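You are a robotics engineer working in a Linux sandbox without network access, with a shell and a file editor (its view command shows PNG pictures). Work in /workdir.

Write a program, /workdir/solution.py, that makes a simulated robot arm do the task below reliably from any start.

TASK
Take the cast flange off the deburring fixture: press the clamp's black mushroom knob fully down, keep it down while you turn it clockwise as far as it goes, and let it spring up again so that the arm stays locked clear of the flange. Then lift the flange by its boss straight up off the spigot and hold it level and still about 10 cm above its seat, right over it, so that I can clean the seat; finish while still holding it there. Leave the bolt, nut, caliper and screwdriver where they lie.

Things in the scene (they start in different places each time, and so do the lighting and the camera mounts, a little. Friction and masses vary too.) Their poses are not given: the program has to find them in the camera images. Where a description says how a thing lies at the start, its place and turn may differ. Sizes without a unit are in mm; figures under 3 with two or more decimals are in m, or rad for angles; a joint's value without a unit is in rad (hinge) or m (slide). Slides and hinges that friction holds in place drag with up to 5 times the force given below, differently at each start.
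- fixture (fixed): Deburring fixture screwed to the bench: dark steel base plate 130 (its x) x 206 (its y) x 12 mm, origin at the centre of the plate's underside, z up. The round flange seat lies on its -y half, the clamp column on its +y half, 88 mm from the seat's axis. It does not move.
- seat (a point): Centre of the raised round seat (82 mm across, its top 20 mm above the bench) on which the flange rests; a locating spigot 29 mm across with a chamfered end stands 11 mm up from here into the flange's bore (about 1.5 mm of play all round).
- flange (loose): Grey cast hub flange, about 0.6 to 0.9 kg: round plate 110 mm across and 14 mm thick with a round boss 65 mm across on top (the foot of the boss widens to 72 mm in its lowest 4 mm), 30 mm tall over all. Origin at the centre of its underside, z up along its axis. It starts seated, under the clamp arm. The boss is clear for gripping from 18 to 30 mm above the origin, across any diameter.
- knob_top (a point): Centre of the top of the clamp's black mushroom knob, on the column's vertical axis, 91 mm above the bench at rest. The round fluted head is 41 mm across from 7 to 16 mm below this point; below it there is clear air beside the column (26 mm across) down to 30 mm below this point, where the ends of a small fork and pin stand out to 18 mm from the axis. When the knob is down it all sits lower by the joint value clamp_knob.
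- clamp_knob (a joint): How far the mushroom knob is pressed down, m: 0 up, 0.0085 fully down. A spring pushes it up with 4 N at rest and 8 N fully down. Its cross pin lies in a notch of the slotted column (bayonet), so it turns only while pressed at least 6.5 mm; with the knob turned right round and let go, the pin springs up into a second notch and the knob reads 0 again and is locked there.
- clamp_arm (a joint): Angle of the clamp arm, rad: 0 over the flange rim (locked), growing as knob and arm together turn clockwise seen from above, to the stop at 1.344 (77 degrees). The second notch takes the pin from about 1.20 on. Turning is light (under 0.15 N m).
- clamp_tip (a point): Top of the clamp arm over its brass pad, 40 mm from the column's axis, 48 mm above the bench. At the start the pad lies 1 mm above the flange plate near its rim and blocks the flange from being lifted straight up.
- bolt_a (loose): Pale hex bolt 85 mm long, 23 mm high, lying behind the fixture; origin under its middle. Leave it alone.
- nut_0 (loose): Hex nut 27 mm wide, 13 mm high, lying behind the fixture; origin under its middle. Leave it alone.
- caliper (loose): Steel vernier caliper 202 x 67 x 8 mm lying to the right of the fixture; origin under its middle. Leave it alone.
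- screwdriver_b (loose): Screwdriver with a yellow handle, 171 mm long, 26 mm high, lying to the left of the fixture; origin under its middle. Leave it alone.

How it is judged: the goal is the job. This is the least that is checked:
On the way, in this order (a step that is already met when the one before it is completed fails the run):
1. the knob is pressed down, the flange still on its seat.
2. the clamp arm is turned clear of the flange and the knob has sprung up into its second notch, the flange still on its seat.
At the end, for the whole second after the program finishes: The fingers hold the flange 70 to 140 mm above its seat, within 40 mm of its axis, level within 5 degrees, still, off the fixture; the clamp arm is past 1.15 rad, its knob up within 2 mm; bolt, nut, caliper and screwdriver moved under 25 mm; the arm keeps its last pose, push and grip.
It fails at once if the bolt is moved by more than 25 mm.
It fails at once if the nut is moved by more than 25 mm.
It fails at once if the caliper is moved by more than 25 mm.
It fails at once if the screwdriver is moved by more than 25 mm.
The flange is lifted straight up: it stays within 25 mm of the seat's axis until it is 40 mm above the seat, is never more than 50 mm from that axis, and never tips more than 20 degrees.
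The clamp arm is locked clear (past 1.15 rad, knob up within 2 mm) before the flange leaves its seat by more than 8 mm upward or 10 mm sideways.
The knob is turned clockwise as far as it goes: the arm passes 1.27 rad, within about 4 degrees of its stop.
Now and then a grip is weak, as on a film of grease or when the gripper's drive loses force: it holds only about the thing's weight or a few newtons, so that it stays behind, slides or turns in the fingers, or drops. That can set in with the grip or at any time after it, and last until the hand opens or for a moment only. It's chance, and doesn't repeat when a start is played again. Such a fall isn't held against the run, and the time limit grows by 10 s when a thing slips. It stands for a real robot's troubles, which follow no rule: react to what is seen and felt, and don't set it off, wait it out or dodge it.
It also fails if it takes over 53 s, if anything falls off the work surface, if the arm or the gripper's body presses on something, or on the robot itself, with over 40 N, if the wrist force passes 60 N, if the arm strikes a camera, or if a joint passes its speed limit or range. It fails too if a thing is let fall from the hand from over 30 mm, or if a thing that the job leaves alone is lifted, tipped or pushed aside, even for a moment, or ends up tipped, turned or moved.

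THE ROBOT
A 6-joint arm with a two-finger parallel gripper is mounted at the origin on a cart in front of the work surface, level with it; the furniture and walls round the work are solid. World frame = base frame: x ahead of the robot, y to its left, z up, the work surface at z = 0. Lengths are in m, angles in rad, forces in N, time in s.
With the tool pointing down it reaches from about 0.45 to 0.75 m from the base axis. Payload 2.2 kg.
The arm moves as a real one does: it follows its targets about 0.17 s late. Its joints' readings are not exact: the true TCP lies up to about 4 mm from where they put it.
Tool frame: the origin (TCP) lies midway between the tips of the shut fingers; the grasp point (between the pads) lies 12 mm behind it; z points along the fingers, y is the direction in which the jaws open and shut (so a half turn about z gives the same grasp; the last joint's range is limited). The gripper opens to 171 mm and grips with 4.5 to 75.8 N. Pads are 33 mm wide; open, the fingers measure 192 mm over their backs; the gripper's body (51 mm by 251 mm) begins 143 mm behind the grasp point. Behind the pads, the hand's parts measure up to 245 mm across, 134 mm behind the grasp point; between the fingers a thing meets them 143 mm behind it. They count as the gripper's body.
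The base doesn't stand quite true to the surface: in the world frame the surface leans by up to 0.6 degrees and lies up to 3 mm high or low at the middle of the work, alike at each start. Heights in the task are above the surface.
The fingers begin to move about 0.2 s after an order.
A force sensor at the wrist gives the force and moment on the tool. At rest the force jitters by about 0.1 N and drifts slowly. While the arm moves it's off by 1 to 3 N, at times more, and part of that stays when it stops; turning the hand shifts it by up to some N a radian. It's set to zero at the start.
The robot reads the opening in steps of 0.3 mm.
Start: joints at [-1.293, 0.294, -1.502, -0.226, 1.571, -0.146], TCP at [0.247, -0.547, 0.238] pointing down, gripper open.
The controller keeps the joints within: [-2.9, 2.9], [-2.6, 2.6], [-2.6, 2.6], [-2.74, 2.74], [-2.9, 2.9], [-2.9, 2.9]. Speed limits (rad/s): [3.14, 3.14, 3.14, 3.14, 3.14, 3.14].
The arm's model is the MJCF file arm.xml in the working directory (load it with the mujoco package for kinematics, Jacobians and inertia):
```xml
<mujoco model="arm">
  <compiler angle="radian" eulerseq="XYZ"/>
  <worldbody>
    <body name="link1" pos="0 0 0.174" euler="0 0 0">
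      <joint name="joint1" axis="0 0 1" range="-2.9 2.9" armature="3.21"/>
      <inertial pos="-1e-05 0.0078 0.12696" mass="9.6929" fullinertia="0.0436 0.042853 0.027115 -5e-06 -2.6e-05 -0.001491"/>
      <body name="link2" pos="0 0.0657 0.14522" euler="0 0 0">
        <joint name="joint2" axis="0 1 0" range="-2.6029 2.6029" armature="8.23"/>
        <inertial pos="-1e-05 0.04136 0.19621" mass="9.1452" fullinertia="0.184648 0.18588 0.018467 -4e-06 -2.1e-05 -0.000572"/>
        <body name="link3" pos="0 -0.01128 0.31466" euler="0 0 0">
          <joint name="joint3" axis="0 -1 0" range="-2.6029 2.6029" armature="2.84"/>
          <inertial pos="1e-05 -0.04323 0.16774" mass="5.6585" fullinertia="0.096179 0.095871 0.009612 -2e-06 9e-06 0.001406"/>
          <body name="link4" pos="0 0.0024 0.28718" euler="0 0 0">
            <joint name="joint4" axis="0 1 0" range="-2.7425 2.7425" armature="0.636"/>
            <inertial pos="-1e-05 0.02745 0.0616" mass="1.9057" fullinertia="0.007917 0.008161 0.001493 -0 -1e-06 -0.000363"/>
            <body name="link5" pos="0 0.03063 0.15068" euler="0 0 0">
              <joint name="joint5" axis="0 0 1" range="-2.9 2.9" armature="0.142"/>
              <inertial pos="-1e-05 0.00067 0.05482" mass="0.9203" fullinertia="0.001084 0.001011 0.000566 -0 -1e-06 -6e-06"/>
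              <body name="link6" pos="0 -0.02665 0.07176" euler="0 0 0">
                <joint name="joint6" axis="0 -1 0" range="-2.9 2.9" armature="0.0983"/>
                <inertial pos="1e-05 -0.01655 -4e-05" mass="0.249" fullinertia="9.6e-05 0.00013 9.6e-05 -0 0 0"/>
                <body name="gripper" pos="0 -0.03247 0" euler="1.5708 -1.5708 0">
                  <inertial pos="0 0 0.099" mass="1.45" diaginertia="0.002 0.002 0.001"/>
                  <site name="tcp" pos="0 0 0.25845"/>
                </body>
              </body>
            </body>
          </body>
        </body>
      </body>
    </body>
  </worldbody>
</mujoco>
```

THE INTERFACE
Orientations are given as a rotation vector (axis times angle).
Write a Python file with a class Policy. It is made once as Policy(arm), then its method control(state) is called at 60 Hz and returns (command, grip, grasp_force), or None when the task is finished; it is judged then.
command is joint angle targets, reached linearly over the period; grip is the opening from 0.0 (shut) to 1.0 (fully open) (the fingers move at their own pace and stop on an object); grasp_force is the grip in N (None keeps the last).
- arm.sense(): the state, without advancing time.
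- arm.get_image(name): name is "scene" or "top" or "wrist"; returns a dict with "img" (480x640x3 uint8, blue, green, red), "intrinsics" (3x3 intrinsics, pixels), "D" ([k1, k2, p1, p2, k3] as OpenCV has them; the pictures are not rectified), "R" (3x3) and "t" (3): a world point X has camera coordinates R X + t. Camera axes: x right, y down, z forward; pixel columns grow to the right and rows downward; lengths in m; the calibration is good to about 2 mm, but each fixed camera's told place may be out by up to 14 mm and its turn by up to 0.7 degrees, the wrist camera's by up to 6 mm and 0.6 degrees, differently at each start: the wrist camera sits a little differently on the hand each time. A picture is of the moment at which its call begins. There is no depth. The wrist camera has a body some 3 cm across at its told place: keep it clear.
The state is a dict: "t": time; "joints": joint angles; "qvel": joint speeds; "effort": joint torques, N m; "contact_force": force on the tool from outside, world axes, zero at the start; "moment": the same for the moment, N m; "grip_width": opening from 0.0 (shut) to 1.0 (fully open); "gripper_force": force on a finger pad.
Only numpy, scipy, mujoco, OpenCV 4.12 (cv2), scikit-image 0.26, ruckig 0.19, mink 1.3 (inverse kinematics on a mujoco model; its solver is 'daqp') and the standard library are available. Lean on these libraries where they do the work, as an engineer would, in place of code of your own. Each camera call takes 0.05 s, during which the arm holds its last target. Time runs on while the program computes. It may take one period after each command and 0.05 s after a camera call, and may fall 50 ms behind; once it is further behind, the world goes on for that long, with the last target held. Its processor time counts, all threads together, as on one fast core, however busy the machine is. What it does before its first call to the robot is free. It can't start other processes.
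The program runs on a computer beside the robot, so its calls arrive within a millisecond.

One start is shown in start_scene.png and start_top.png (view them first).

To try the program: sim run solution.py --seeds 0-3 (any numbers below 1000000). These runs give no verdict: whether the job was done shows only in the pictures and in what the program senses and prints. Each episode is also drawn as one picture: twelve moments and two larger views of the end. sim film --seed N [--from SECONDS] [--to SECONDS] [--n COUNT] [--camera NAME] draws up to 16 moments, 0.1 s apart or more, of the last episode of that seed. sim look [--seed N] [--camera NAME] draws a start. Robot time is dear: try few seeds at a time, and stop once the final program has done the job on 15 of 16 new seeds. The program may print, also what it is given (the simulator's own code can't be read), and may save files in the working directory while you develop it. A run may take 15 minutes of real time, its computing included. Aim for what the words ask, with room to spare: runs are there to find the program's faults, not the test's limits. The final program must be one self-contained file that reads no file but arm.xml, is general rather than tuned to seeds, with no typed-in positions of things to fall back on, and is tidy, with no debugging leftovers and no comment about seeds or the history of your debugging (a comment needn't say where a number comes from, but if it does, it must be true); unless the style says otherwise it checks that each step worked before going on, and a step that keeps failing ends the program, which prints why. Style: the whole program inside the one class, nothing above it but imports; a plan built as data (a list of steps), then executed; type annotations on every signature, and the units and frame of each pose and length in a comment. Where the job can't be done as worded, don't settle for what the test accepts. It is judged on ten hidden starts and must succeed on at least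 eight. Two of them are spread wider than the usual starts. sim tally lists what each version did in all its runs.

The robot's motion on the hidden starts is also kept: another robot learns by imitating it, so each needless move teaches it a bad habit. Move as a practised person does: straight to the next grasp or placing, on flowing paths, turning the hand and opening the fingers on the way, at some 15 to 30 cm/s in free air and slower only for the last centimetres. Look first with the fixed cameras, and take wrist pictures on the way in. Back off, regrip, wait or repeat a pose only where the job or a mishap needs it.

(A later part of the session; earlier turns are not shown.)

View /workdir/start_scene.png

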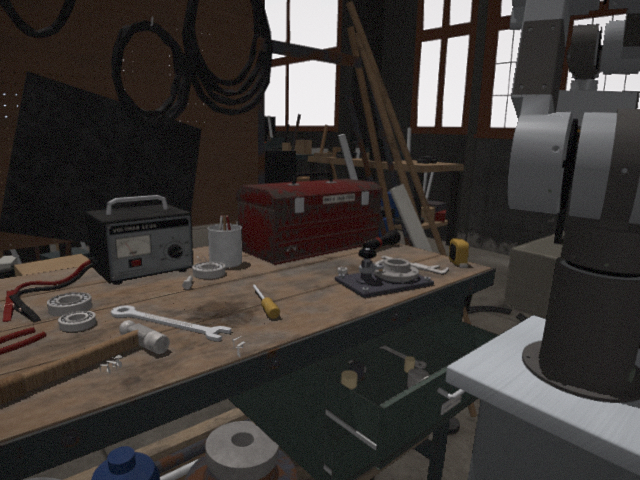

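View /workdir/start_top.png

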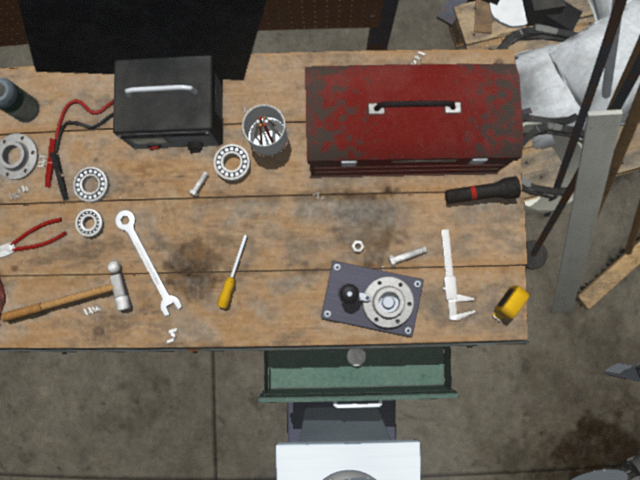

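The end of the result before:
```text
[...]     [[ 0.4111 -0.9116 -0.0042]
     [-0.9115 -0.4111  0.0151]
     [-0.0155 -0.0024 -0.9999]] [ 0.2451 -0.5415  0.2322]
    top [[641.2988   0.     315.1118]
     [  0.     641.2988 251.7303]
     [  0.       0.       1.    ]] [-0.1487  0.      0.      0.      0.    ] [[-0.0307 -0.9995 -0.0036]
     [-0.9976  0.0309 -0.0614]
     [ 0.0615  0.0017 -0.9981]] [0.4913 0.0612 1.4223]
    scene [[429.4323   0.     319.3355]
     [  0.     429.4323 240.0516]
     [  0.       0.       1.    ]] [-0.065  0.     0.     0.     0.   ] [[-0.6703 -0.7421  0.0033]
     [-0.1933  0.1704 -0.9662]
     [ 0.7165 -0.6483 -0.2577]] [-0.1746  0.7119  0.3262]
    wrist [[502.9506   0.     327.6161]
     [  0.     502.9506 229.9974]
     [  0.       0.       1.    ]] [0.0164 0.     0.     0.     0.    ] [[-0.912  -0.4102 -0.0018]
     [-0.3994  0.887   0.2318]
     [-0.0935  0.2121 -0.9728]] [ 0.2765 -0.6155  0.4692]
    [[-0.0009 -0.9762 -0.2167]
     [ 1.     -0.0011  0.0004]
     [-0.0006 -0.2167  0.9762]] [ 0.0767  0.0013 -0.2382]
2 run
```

```bash
cd /workdir; cat > t1.py <<'E'
import pickle,glob,cv2,numpy as np
out=[]
for f in sorted(glob.glob('d/p0_*')):
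    o=pickle.load(open(f,'rb'));c=o['top']
    xs=np.arange(0.85,0.35,-0.001);ys=np.arange(0.3,-0.3,-0.001)
    X,Y=np.meshgrid(xs,ys,indexing='ij');P=np.stack([X,Y,0*X+.03],-1).reshape(-1,3)
    uv=cv2.projectPoints(P,cv2.Rodrigues(c['R'])[0],c['t'],c['intrinsics'],c['D'])[0].reshape(*X.shape,2).astype('f')
    a=cv2.remap(c['img'],uv,None,cv2.INTER_CUBIC)
    s=cv2.resize(o['scene']['img'][170:320,280:460],(600,500),interpolation=cv2.INTER_CUBIC)
    out.append(np.hstack([a,s]))
cv2.imwrite('m.png',np.vstack(out))
E
python t1.py
```

View /workdir/m.png

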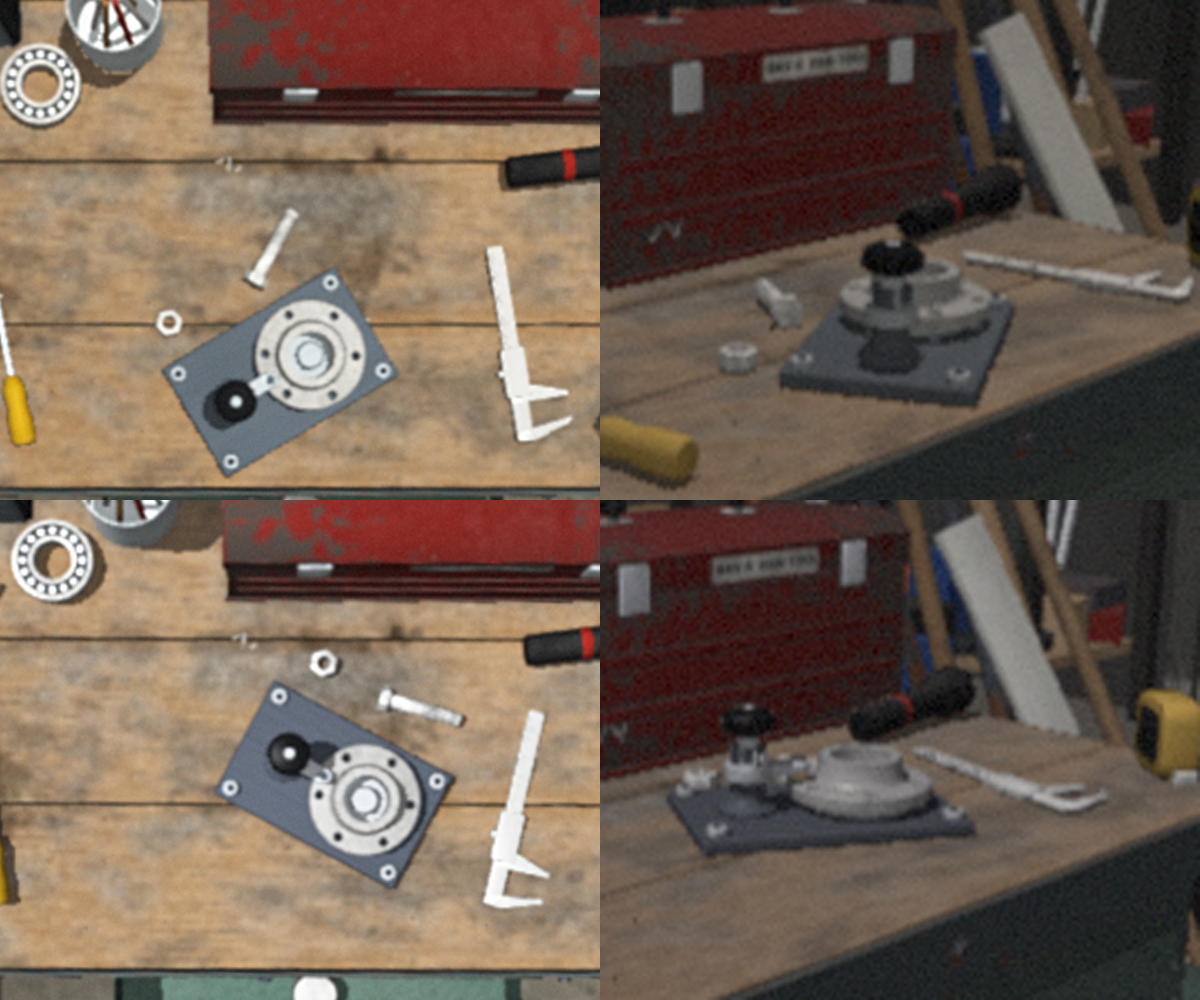

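```bash
cd /workdir; cat > probe1.py <<'E'
import numpy as np, mujoco, pickle, time, cv2, mink
from scipy.spatial.transform import Rotation as Rot
class Policy:
    def __init__(s, arm):
        s.arm=arm; s.m=mujoco.MjModel.from_xml_path('arm.xml'); s.d=mujoco.MjData(s.m)
        s.g=None; s.log=[]; s.pics=[]
    def fk(s,q):
        s.d.qpos[:]=q; mujoco.mj_kinematics(s.m,s.d); mujoco.mj_comPos(s.m,s.d)
        return s.d.site_xpos[0].copy(), s.d.site_xmat[0].reshape(3,3).copy()
    def ik(s,p):
        c,n=np.cos(p[3]),np.sin(p[3]); Rt=np.array([[c,n,0],[n,-c,0],[0,0,-1.]])
        for i in range(4):
            x,R=s.fk(s.q); J=np.zeros((6,6)); mujoco.mj_jacSite(s.m,s.d,J[:3],J[3:],0)
            s.q=s.q+np.linalg.solve(J,np.r_[p[:3]-x,Rot.from_matrix(Rt@R.T).as_rotvec()])
        return s.q
    def pic(s,n='wrist'):
        st=s.arm.sense(); c=s.arm.get_image(n); c['st']=st; c['name']=n; s.pics.append(c); return c
    def move(s,p,T,g,every=0):
        a=s.p.copy(); N=int(T*60); p=np.array(p)
        for i in range(1,N+1):
            u=i/N; u=u**3*(10-15*u+6*u*u); s.p=a+(p-a)*u
            if every and i%every==0: s.pic()
            yield s.ik(s.p),g,20.
    def top(s,c):
        r=.003
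        xs=np.arange(0.75,0.35,-r);ys=np.arange(0.3,-0.3,-r)
        X,Y=np.meshgrid(xs,ys,indexing='ij');P=np.stack([X,Y,0*X+.03],-1).reshape(-1,3)
        uv=cv2.projectPoints(P,cv2.Rodrigues(c['R'])[0],c['t'],c['intrinsics'],c['D'])[0].reshape(*X.shape,2).astype('f')
        a=cv2.remap(cv2.cvtColor(c['img'],6),uv,None,1)
        k=np.arange(-45,46)*-r; U,V=np.meshgrid(k,k,indexing='ij'); best=(-1,)
        for th in np.radians(np.arange(-80,81,5)):
            x=U*np.cos(th)+V*np.sin(th); y=-U*np.sin(th)+V*np.cos(th)
            t=np.full(U.shape,150,np.uint8); t[(abs(x)<.065)&(abs(y)<.103)]=80; t[np.hypot(x,y+.036)<.055]=200; t[np.hypot(x,y-.052)<.021]=20
            _,v,_,l=cv2.minMaxLoc(cv2.matchTemplate(a,t,cv2.TM_CCOEFF_NORMED))
            if v>best[0]: best=(v,xs[l[1]+45],ys[l[0]+45],th)
        print(best); v,x,y,th=best; e=np.array([-np.sin(th),np.cos(th)])
        return np.array([x,y])+.052*e,np.array([x,y])-.036*e,th
    def run(s):
        s.q=s.st['joints'].copy(); x,R=s.fk(s.q); s.p=np.r_[x,np.arctan2(R[1,0],R[0,0])]
        k,f,th=s.top(s.pic('top')); s.pic('scene'); s.pic()
        yaw=th-.2
        yield from s.move([*k,.17,yaw],3,.45,30)
        yield from s.move(s.p,.5,.45); s.pic()
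        yield from s.move([*k,.115,yaw],.8,.45)
        yield from s.move(s.p,.5,.45); s.pic()
        yield from s.move([*k,.115,yaw-1.35],1.2,.45)
        yield from s.move(s.p,.5,.45); s.pic()
        yield from s.move([*f,.115,yaw-1.35],1,.55)
        yield from s.move(s.p,.5,.55); s.pic()
        yield from s.move(s.p,1.2,0.); s.pic()
    def control(s, st):
        s.st=st
        if s.g is None: s.g=s.run()
        c=next(s.g,None)
        if c is None: pickle.dump((s.log,s.pics),open('d/p1_%d.pkl'%int(time.time()*1000),'wb'))
        else: s.log.append((st,s.p.copy(),c))
        return c
E
sim run probe1.py --seeds 1-2
cat > t2.py <<'E'
import pickle,glob,cv2,numpy as np
for i,f in enumerate(sorted(glob.glob('d/p1_*'))):
    log,pics=pickle.load(open(f,'rb'))
    w=[p['img'] for p in pics if p['name']=='wrist'][-9:]
    cv2.imwrite(f'm{i}.png',np.vstack([np.hstack(w[j:j+3]) for j in (0,3,6)]))
E
python t2.py
```

View /workdir/m0.png

View /workdir/m1.png

```text
seed 1: ran (11.2 s)
  peaks (forces smoothed over 0.04 s; joint_speed as a share of its limit): {'wrist_N': 3.17, 'joint_speed': 0.64}
  printed:
    (0.559731125831604, np.float64(0.48599999999999977), np.float64(0.023999999999999744), np.float64(0.2617993877991494))
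seed 2: ran (11.2 s)
  peaks (forces smoothed over 0.04 s; joint_speed as a share of its limit): {'wrist_N': 3.13, 'joint_speed': 0.64}
  printed:
    (0.6996108293533325, np.float64(0.5669999999999998), np.float64(-0.03300000000000031), np.float64(-0.5235987755982988))
seed 1 drawn, picture: /workdir/pics/film_4_1.png
seed 2 drawn, picture: /workdir/pics/film_4_2.png
2 run
```

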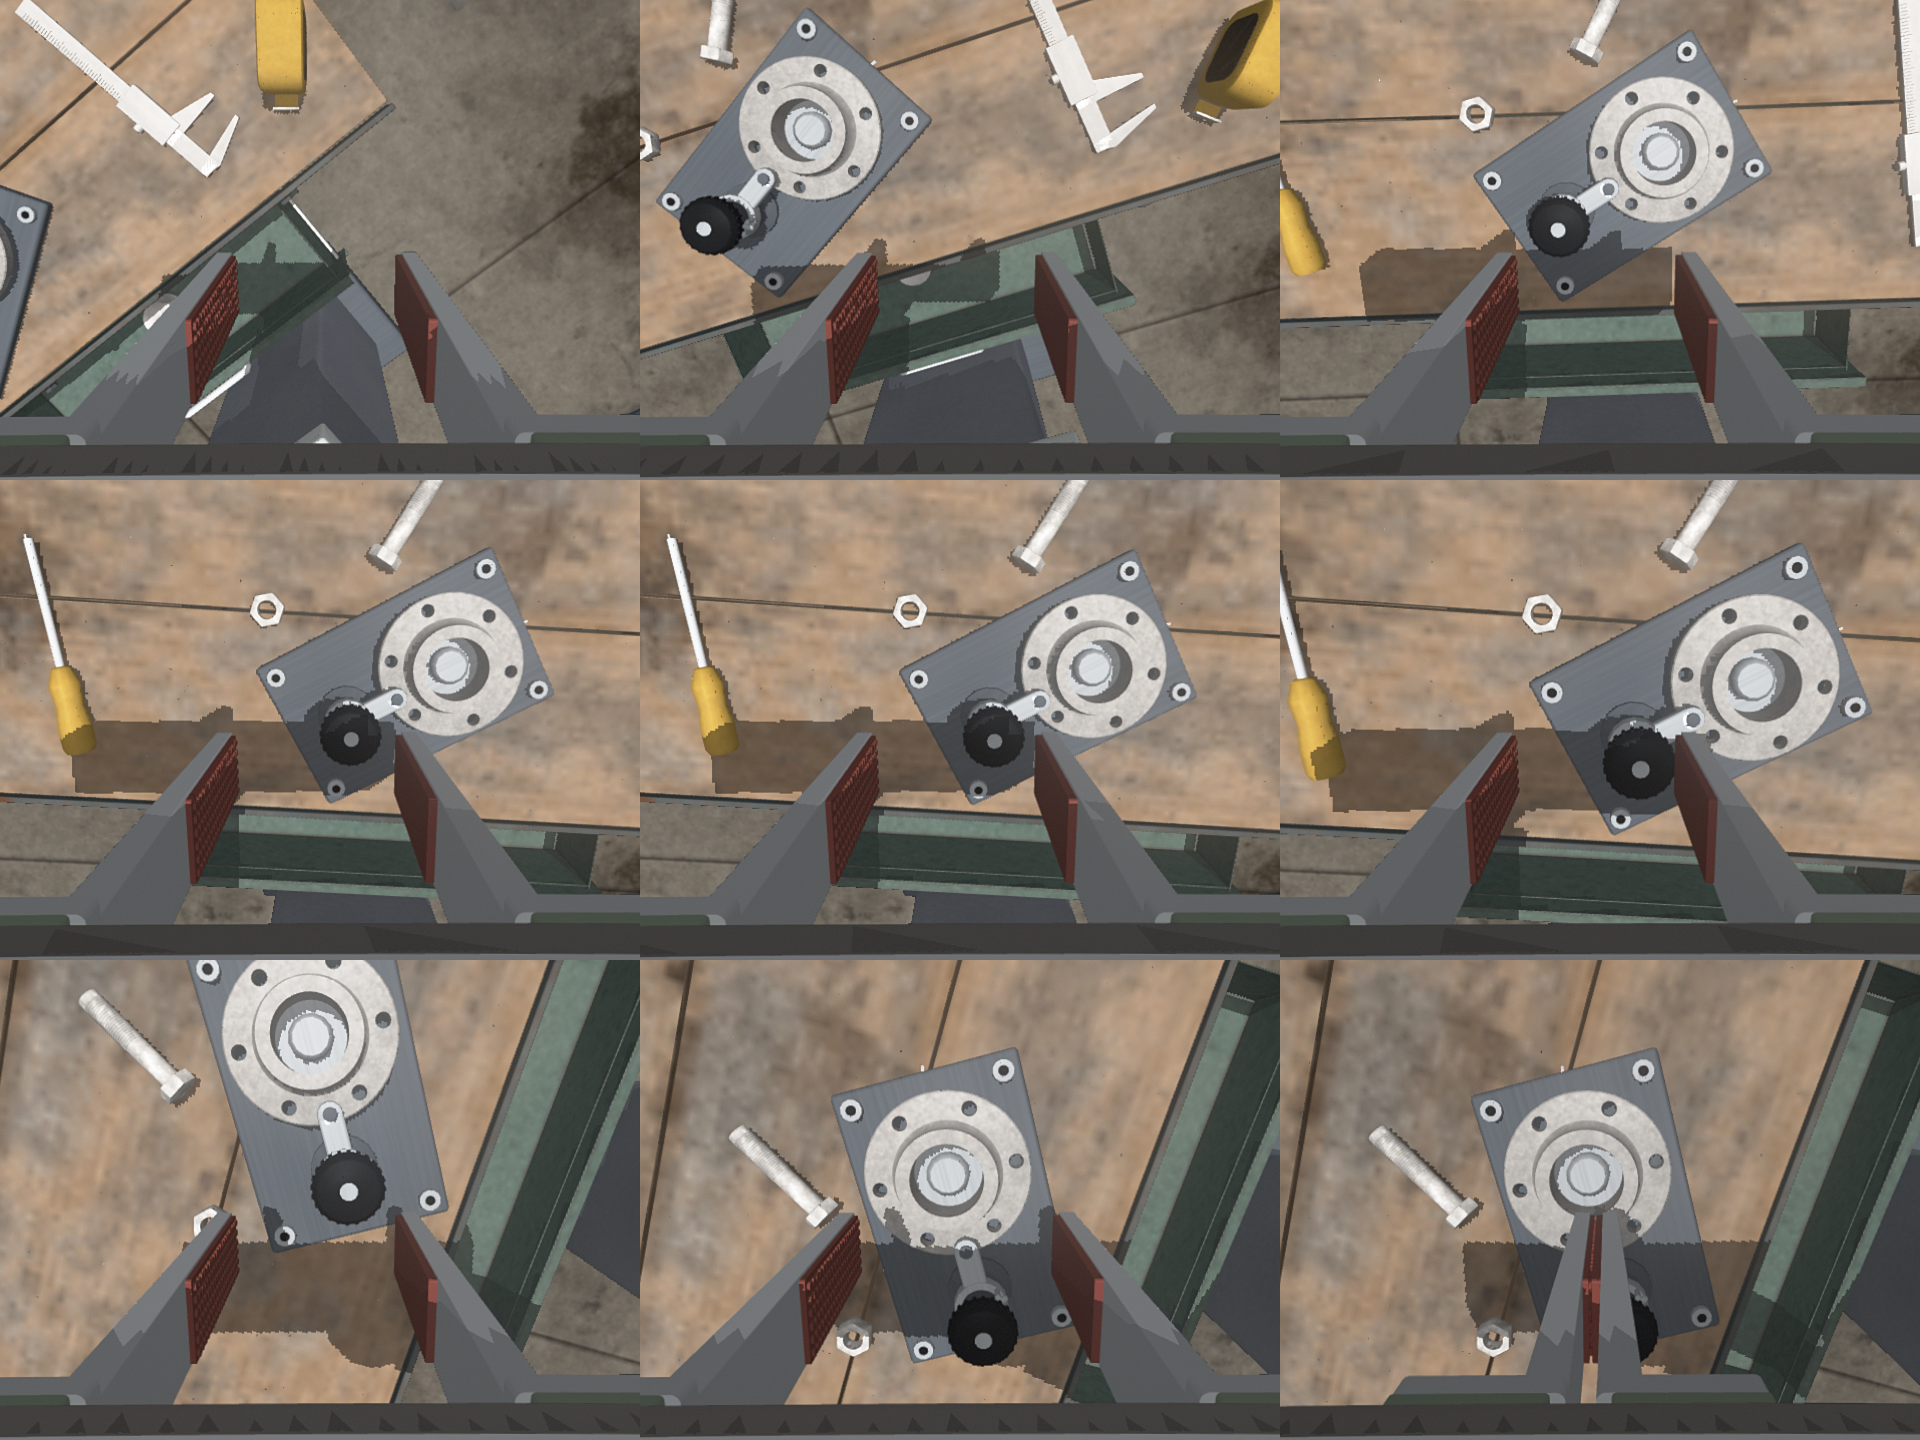

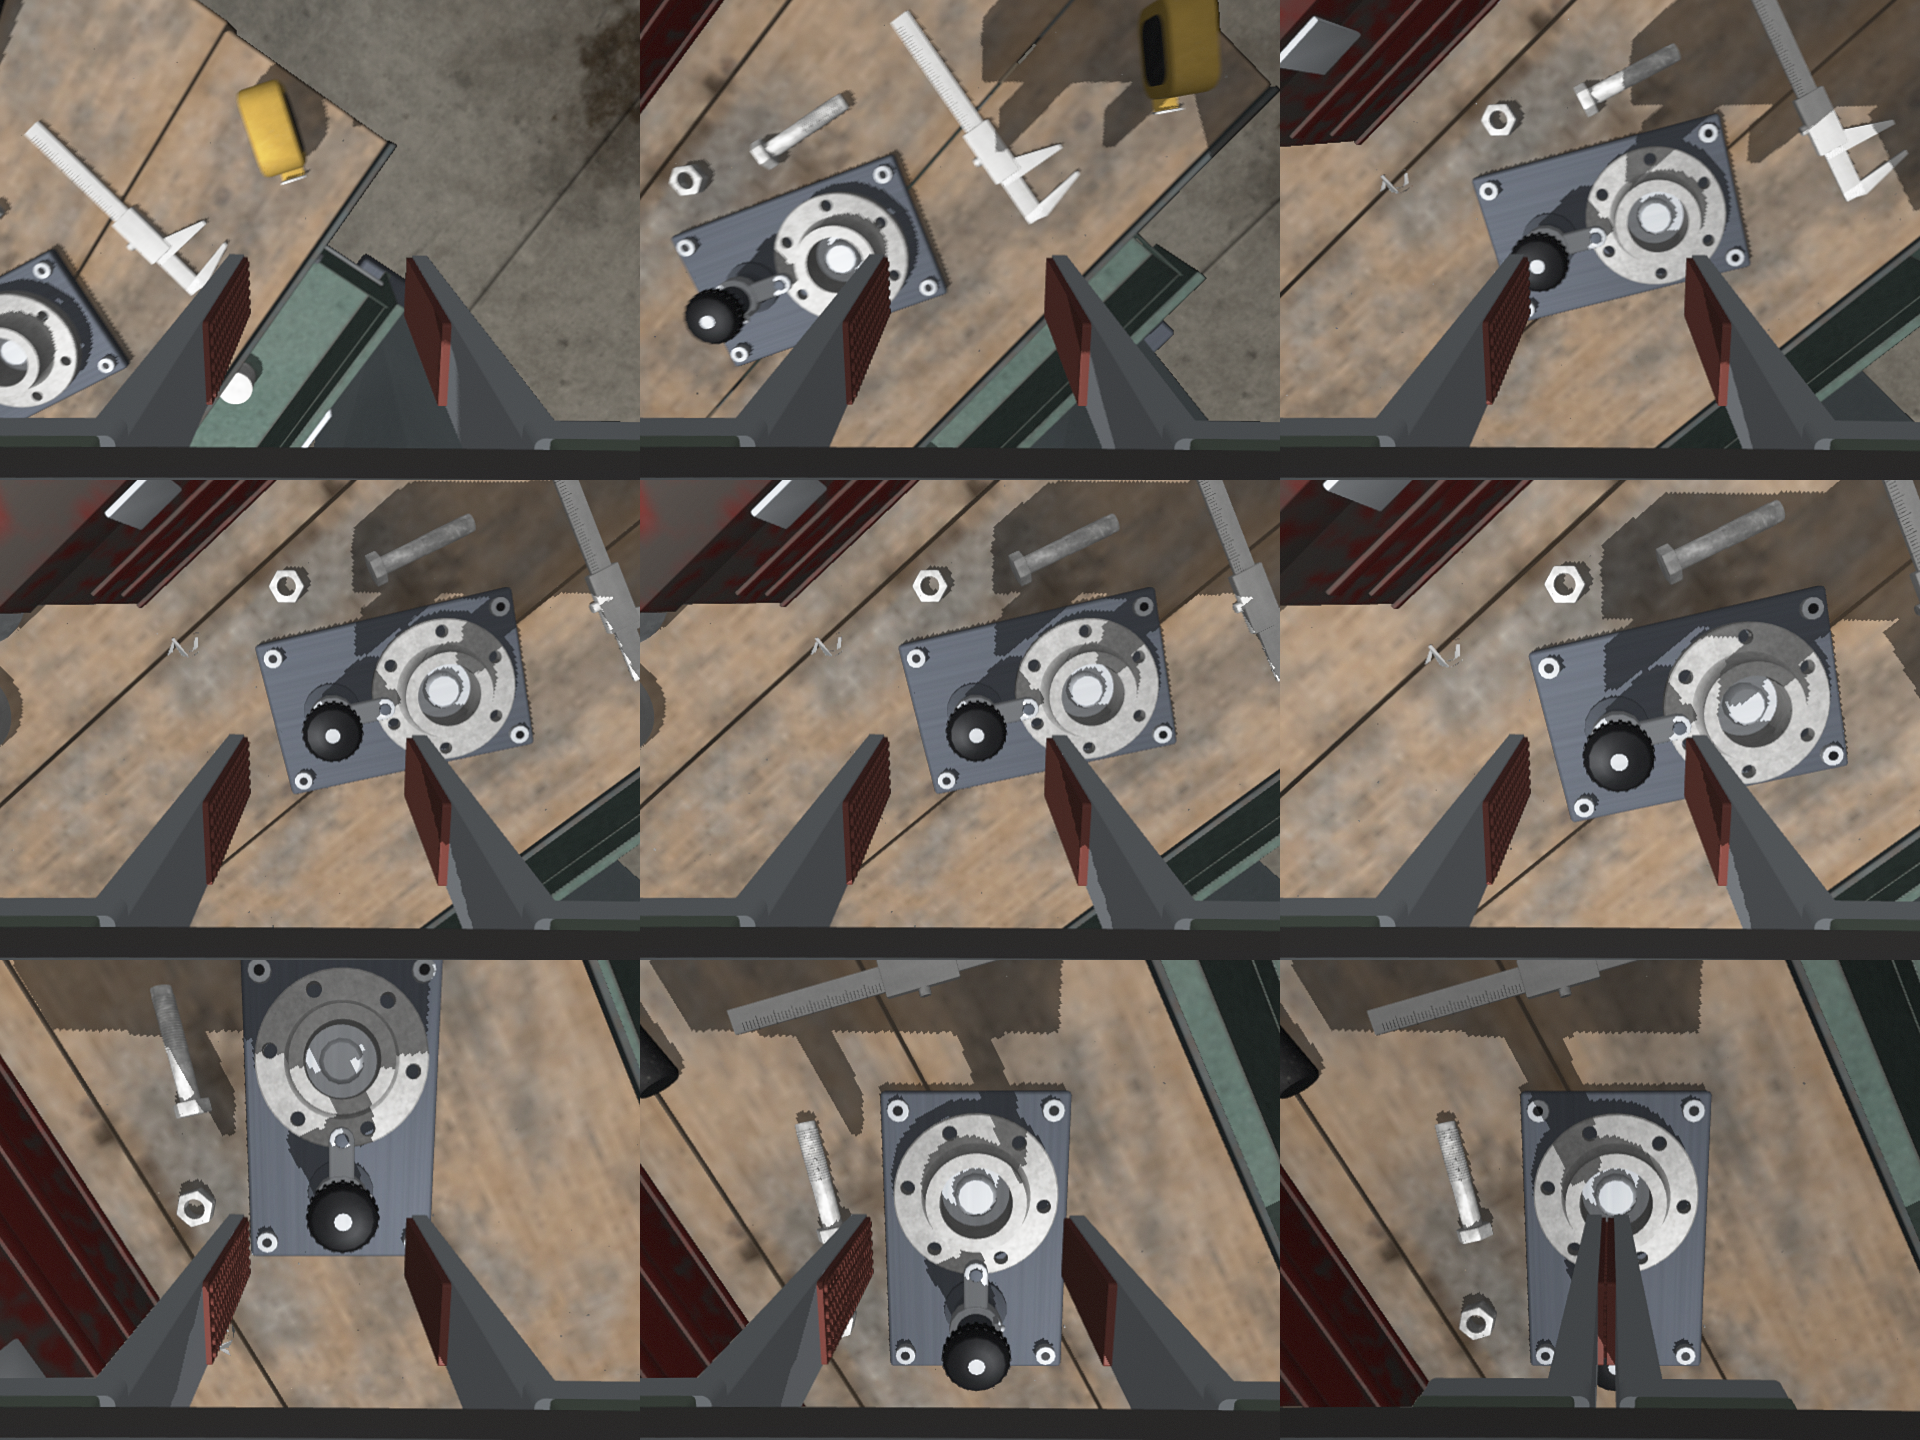

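```bash
cd /workdir; cat > t3.py <<'E'
import pickle,glob,cv2,numpy as np,mujoco
np.set_printoptions(precision=4,suppress=True,linewidth=160)
m=mujoco.MjModel.from_xml_path('arm.xml');d=mujoco.MjData(m)
def fk(q):
    d.qpos[:]=q;mujoco.mj_kinematics(m,d);return d.site_xpos[0].copy(),d.site_xmat[0].reshape(3,3).copy()
rows=[]
for i,f in enumerate(sorted(glob.glob('d/p1_*'))):
    log,pics=pickle.load(open(f,'rb'))
    w=[p for p in pics if p['name']=='wrist']
    for c in w:
        p,R=fk(c['st']['joints']);print(round(c['st']['t'],2),c['st']['grip_width'],R.T@(-c['R'].T@c['t']-p))
    if i==0:
      for st,p,c in log[::15]:
        print('%.2f'%st['t'],p[:3],(fk(st['joints'])[0]-p[:3])*1000,(st['joints']-c[0]),st['contact_force'].round(1),st['moment'].round(2),round(st['grip_width'],3))
    for c in (w[0],):
        p,R=fk(c['st']['joints']);h=c['st']['grip_width']*.171/2
        im=cv2.resize(c['img'],None,fx=4,fy=4,interpolation=cv2.INTER_CUBIC)
        im=(255*(im/255.)**.6).astype('uint8')
        for s in (-1,1):
            P=np.array([[.0165,s*h,0],[-.0165,s*h,0],[-.0165,s*h,-.06],[.0165,s*h,-.06]])@R.T+p
            uv=cv2.projectPoints(P,cv2.Rodrigues(c['R'])[0],c['t'],c['intrinsics'],c['D'])[0]
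            cv2.polylines(im,[((uv+.5)*4).astype('i')],True,(0,255,0))
        rows.append(np.hstack([im[920:1800,0:800],im[920:1800,1760:]]))
cv2.imwrite('m.png',np.vstack(rows))
E
python t3.py
```

View /workdir/m.png

```text
0.1 1.0005833625014584 [ 0.0767  0.0013 -0.2382]
0.63 0.8227453039318633 [ 0.0767  0.0013 -0.2382]
1.18 0.45534360051335904 [ 0.0767  0.0013 -0.2382]
1.73 0.4494808073737021 [ 0.0767  0.0013 -0.2382]
2.28 0.4494808073737021 [ 0.0767  0.0013 -0.2382]
2.83 0.4494808073737021 [ 0.0767  0.0013 -0.2382]
3.38 0.4494808073737021 [ 0.0767  0.0013 -0.2382]
3.95 0.4494808073737021 [ 0.0767  0.0013 -0.2382]
5.3 0.4494808073737021 [ 0.0767  0.0013 -0.2382]
7.05 0.4494808073737021 [ 0.0767  0.0013 -0.2382]
8.6 0.5491482907478707 [ 0.0767  0.0013 -0.2382]
9.85 0.001954264379885661 [ 0.0767  0.0013 -0.2382]
0.00 [ 0.2451 -0.5415  0.2322] [-0.0004 -0.001   0.0001] [-0.      0.0128  0.0293  0.0322  0.0001 -0.    ] [0. 0. 0.] [0.01 0.   0.  ] 1.001
0.40 [ 0.2465 -0.5377  0.2318] [-2.1471 -1.0061 -2.2372] [-0.004   0.0094  0.0117  0.0117  0.      0.0033] [ 0.1  0.2 -0.4] [0.03 0.03 0.  ] 0.983
0.70 [ 0.2539 -0.5176  0.2298] [ -4.6992 -11.4298   0.5641] [-0.0137  0.0265  0.0372  0.0125  0.      0.01  ] [ 0.2  0.  -0.9] [0.01 0.03 0.01] 0.772
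0.95 [ 0.27   -0.4741  0.2254] [-11.8658 -31.8949   3.119 ] [-0.0395  0.067   0.0916  0.025  -0.0001  0.0232] [ 0.3 -0.4 -0.1] [-0.04  0.02  0.  ] 0.588
1.25 [ 0.2947 -0.4072  0.2186] [-12.9242 -36.3905   4.5627] [-0.0529  0.067   0.0864  0.0184  0.0001  0.0187] [0.8 1.2 0.2] [0.07 0.   0.01] 0.451
1.50 [ 0.3262 -0.322   0.21  ] [-21.9272 -61.1258   7.4095] [-0.108   0.093   0.11    0.0152 -0.0007  0.0118] [ 0.5  0.  -0.5] [-0.06  0.05  0.03] 0.449
1.80 [ 0.3612 -0.2272  0.2004] [-16.7863 -50.1897   7.2948] [-0.1092  0.0422  0.0556  0.0089  0.0001 -0.0117] [1.1 4.9 2.1] [ 0.17 -0.08  0.05] 0.449
2.05 [ 0.3959 -0.1332  0.1909] [-22.8158 -66.6495   8.9768] [-0.1641  0.0024  0.031   0.0231 -0.0005 -0.0349] [1.5 3.2 0.5] [ 0.05 -0.    0.06] 0.449
2.35 [ 0.4267 -0.05    0.1825] [-13.8811 -43.3206   7.3763] [-0.109  -0.0422 -0.0096  0.025   0.0002 -0.0267] [3.3 6.2 1.7] [ 0.22 -0.12  0.08] 0.449
2.60 [0.4503 0.014  0.1761] [-15.65   -44.2091   6.6452] [-0.1072 -0.0681 -0.035   0.0279  0.0001 -0.0223] [1.4 5.8 0.8] [ 0.1  -0.01  0.08] 0.449
2.90 [0.4652 0.0543 0.172 ] [ -7.3836 -19.5235   3.4988] [-0.0445 -0.0393 -0.0253  0.011   0.0004 -0.0076] [1.8 6.8 0.1] [ 0.18 -0.05  0.1 ] 0.449
3.15 [0.4716 0.0717 0.1703] [ -4.1279 -11.3865   2.0132] [-0.0249 -0.0234 -0.0164  0.0052  0.0001 -0.003 ] [2.5 5.9 0.7] [ 0.11 -0.02  0.09] 0.449
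3.45 [0.4725 0.0742 0.17  ] [-0.4692 -1.2655  0.1543] [-0.0028 -0.0025 -0.0019  0.0005  0.     -0.0004] [1.7 6.1 0.4] [0.09 0.   0.09] 0.449
3.70 [0.4725 0.0742 0.17  ] [-0.0135 -0.2725  0.1467] [-0.0006 -0.0006 -0.0003  0.     -0.     -0.    ] [ 2.   5.6 -0.1] [ 0.08 -0.01  0.1 ] 0.449
3.95 [0.4725 0.0742 0.17  ] [-0.0026 -0.0847  0.0431] [-0.0002 -0.0002 -0.0001  0.     -0.     -0.    ] [ 2.   5.6 -0.1] [0.07 0.   0.1 ] 0.449
4.25 [0.4725 0.0742 0.1585] [ 1.4451 -0.0435 11.4727] [ 0.     -0.0202  0.023   0.0394 -0.     -0.    ] [2.  5.2 0.7] [ 0.06 -0.02  0.1 ] 0.449
4.50 [0.4725 0.0742 0.1283] [ 0.7563 -0.0016 21.6303] [ 0.0001 -0.0494  0.0399  0.0877 -0.     -0.    ] [2.1 6.2 1.4] [ 0.07 -0.    0.09] 0.449
4.75 [0.4725 0.0742 0.115 ] [-0.5751 -0.0064  6.9097] [-0.     -0.0191  0.0137  0.036  -0.      0.    ] [ 2.4  5.9 -0.1] [ 0.07 -0.01  0.1 ] 0.449
5.00 [0.4725 0.0742 0.115 ] [ 0.4524 -0.0122  0.9031] [ 0.     -0.0014  0.002   0.0026 -0.     -0.    ] [1.7 5.2 0.5] [ 0.07 -0.01  0.1 ] 0.449
5.25 [0.4725 0.0742 0.115 ] [ 0.3044 -0.0061  0.4824] [ 0.     -0.0007  0.0004  0.0002 -0.     -0.    ] [ 1.7  5.7 -0. ] [0.07 0.   0.1 ] 0.449
5.55 [0.4725 0.0742 0.115 ] [0.071  0.003  0.1006] [ 0.     -0.0001  0.0001  0.     -0.     -0.0541] [2.2 5.6 0.5] [ 0.07 -0.    0.1 ] 0.449
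5.80 [0.4725 0.0742 0.115 ] [0.0385 0.0043 0.0517] [ 0.     -0.0001  0.0001 -0.     -0.     -0.2547] [ 2.3  5.  -0. ] [ 0.06 -0.    0.1 ] 0.449
6.05 [0.4725 0.0742 0.115 ] [0.0376 0.0033 0.0494] [ 0.     -0.0001  0.0001 -0.     -0.     -0.3631] [2.5 2.  1.2] [ 0.06 -0.01  0.06] 0.449
6.30 [0.4725 0.0742 0.115 ] [0.0403 0.0001 0.0518] [ 0.     -0.0001  0.0001 -0.     -0.     -0.2505] [ 1.3  0.7 -0.5] [0.05 0.   0.  ] 0.449
6.55 [0.4725 0.0742 0.115 ] [0.0392 0.0014 0.0504] [ 0.     -0.0001  0.0001 -0.     -0.     -0.0529] [-0.2  0.7  0.6] [ 0.04  0.01 -0.01] 0.449
6.80 [0.4725 0.0742 0.115 ] [0.0391 0.0013 0.0507] [ 0.     -0.0001  0.0001 -0.     -0.     -0.0037] [-0.6  0.  -0.2] [ 0.03  0.01 -0.  ] 0.449
7.05 [0.4725 0.0742 0.115 ] [0.0375 0.0059 0.0495] [ 0.     -0.0001  0.0001 -0.     -0.     -0.0002] [-0.3 -0.3  0.1] [ 0.03  0.01 -0.01] 0.449
7.35 [0.4753 0.0639 0.115 ] [-2.686   9.5308 -0.1611] [ 0.0199 -0.0032 -0.0043 -0.0007  0.0002  0.019 ] [-1.2  0.1  0.5] [ 0.1   0.02 -0.  ] 0.465
7.60 [0.4846 0.0291 0.115 ] [-6.6334 25.4614  0.0081] [ 0.0519 -0.0129 -0.0163 -0.0041  0.0002  0.0511] [-0.6  0.6 -0. ] [ 0.1   0.01 -0.01] 0.549
7.85 [ 0.4933 -0.0034  0.115 ] [-5.6266 21.5247 -0.1123] [ 0.0422 -0.0147 -0.0188 -0.0041 -0.0001  0.0433] [-1.4  0.5 -0. ] [ 0.  0. -0.] 0.549
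8.10 [ 0.4953 -0.0108  0.115 ] [-1.223   4.2886 -0.2048] [ 0.0084 -0.003  -0.0044 -0.0011 -0.0003  0.0097] [-0.9 -0.6  0.6] [-0.05 -0.02 -0.01] 0.549
8.35 [ 0.4953 -0.0108  0.115 ] [-0.151   0.5691  0.0027] [ 0.0012 -0.0004 -0.0005 -0.0001 -0.0001  0.0006] [-0.6 -0.1  0.2] [ 0.04  0.02 -0.01] 0.549
8.60 [ 0.4953 -0.0108  0.115 ] [-0.0355  0.2065  0.0242] [ 0.0005 -0.0002 -0.0001  0.     -0.0001  0.    ] [-0.7  0.2  0. ] [ 0.04  0.01 -0.01] 0.549
8.90 [ 0.4953 -0.0108  0.115 ] [-0.0142  0.0067  0.0012] [ 0.0001 -0.     -0.      0.     -0.0001 -0.    ] [-0.5  0.   0.4] [ 0.04  0.02 -0.02] 0.534
9.15 [ 0.4953 -0.0108  0.115 ] [-0.0094 -0.027  -0.0012] [ 0.     -0.     -0.      0.     -0.0001 -0.    ] [-0.4  0.1  0.2] [ 0.03  0.   -0.02] 0.36
9.40 [ 0.4953 -0.0108  0.115 ] [-0.0064 -0.0314  0.0008] [-0.     -0.     -0.      0.     -0.0001 -0.    ] [-0.5 -0.1  0.1] [ 0.04  0.01 -0.01] 0.174
9.65 [ 0.4953 -0.0108  0.115 ] [-0.0008 -0.0071  0.0001] [-0.  0.  0.  0. -0. -0.] [-0.6 -0.1  0.2] [ 0.03  0.   -0.01] 0.01
0.1 1.0005833625014584 [ 0.0767  0.0013 -0.2382]
0.63 0.8227453039318633 [ 0.0767  0.0013 -0.2382]
1.18 0.45534360051335904 [ 0.0767  0.0013 -0.2382]
1.73 0.4494808073737021 [ 0.0767  0.0013 -0.2382]
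2.28 0.4494808073737021 [ 0.0767  0.0013 -0.2382]
2.83 0.4494808073737021 [ 0.0767  0.0013 -0.2382]
3.38 0.4494808073737021 [ 0.0767  0.0013 -0.2382]
3.95 0.4494808073737021 [ 0.0767  0.0013 -0.2382]
5.3 0.4494808073737021 [ 0.0767  0.0013 -0.2382]
7.05 0.4494808073737021 [ 0.0767  0.0013 -0.2382]
8.6 0.5491482907478707 [ 0.0767  0.0013 -0.2382]
9.85 0.001954264379885661 [ 0.0767  0.0013 -0.2382]
```

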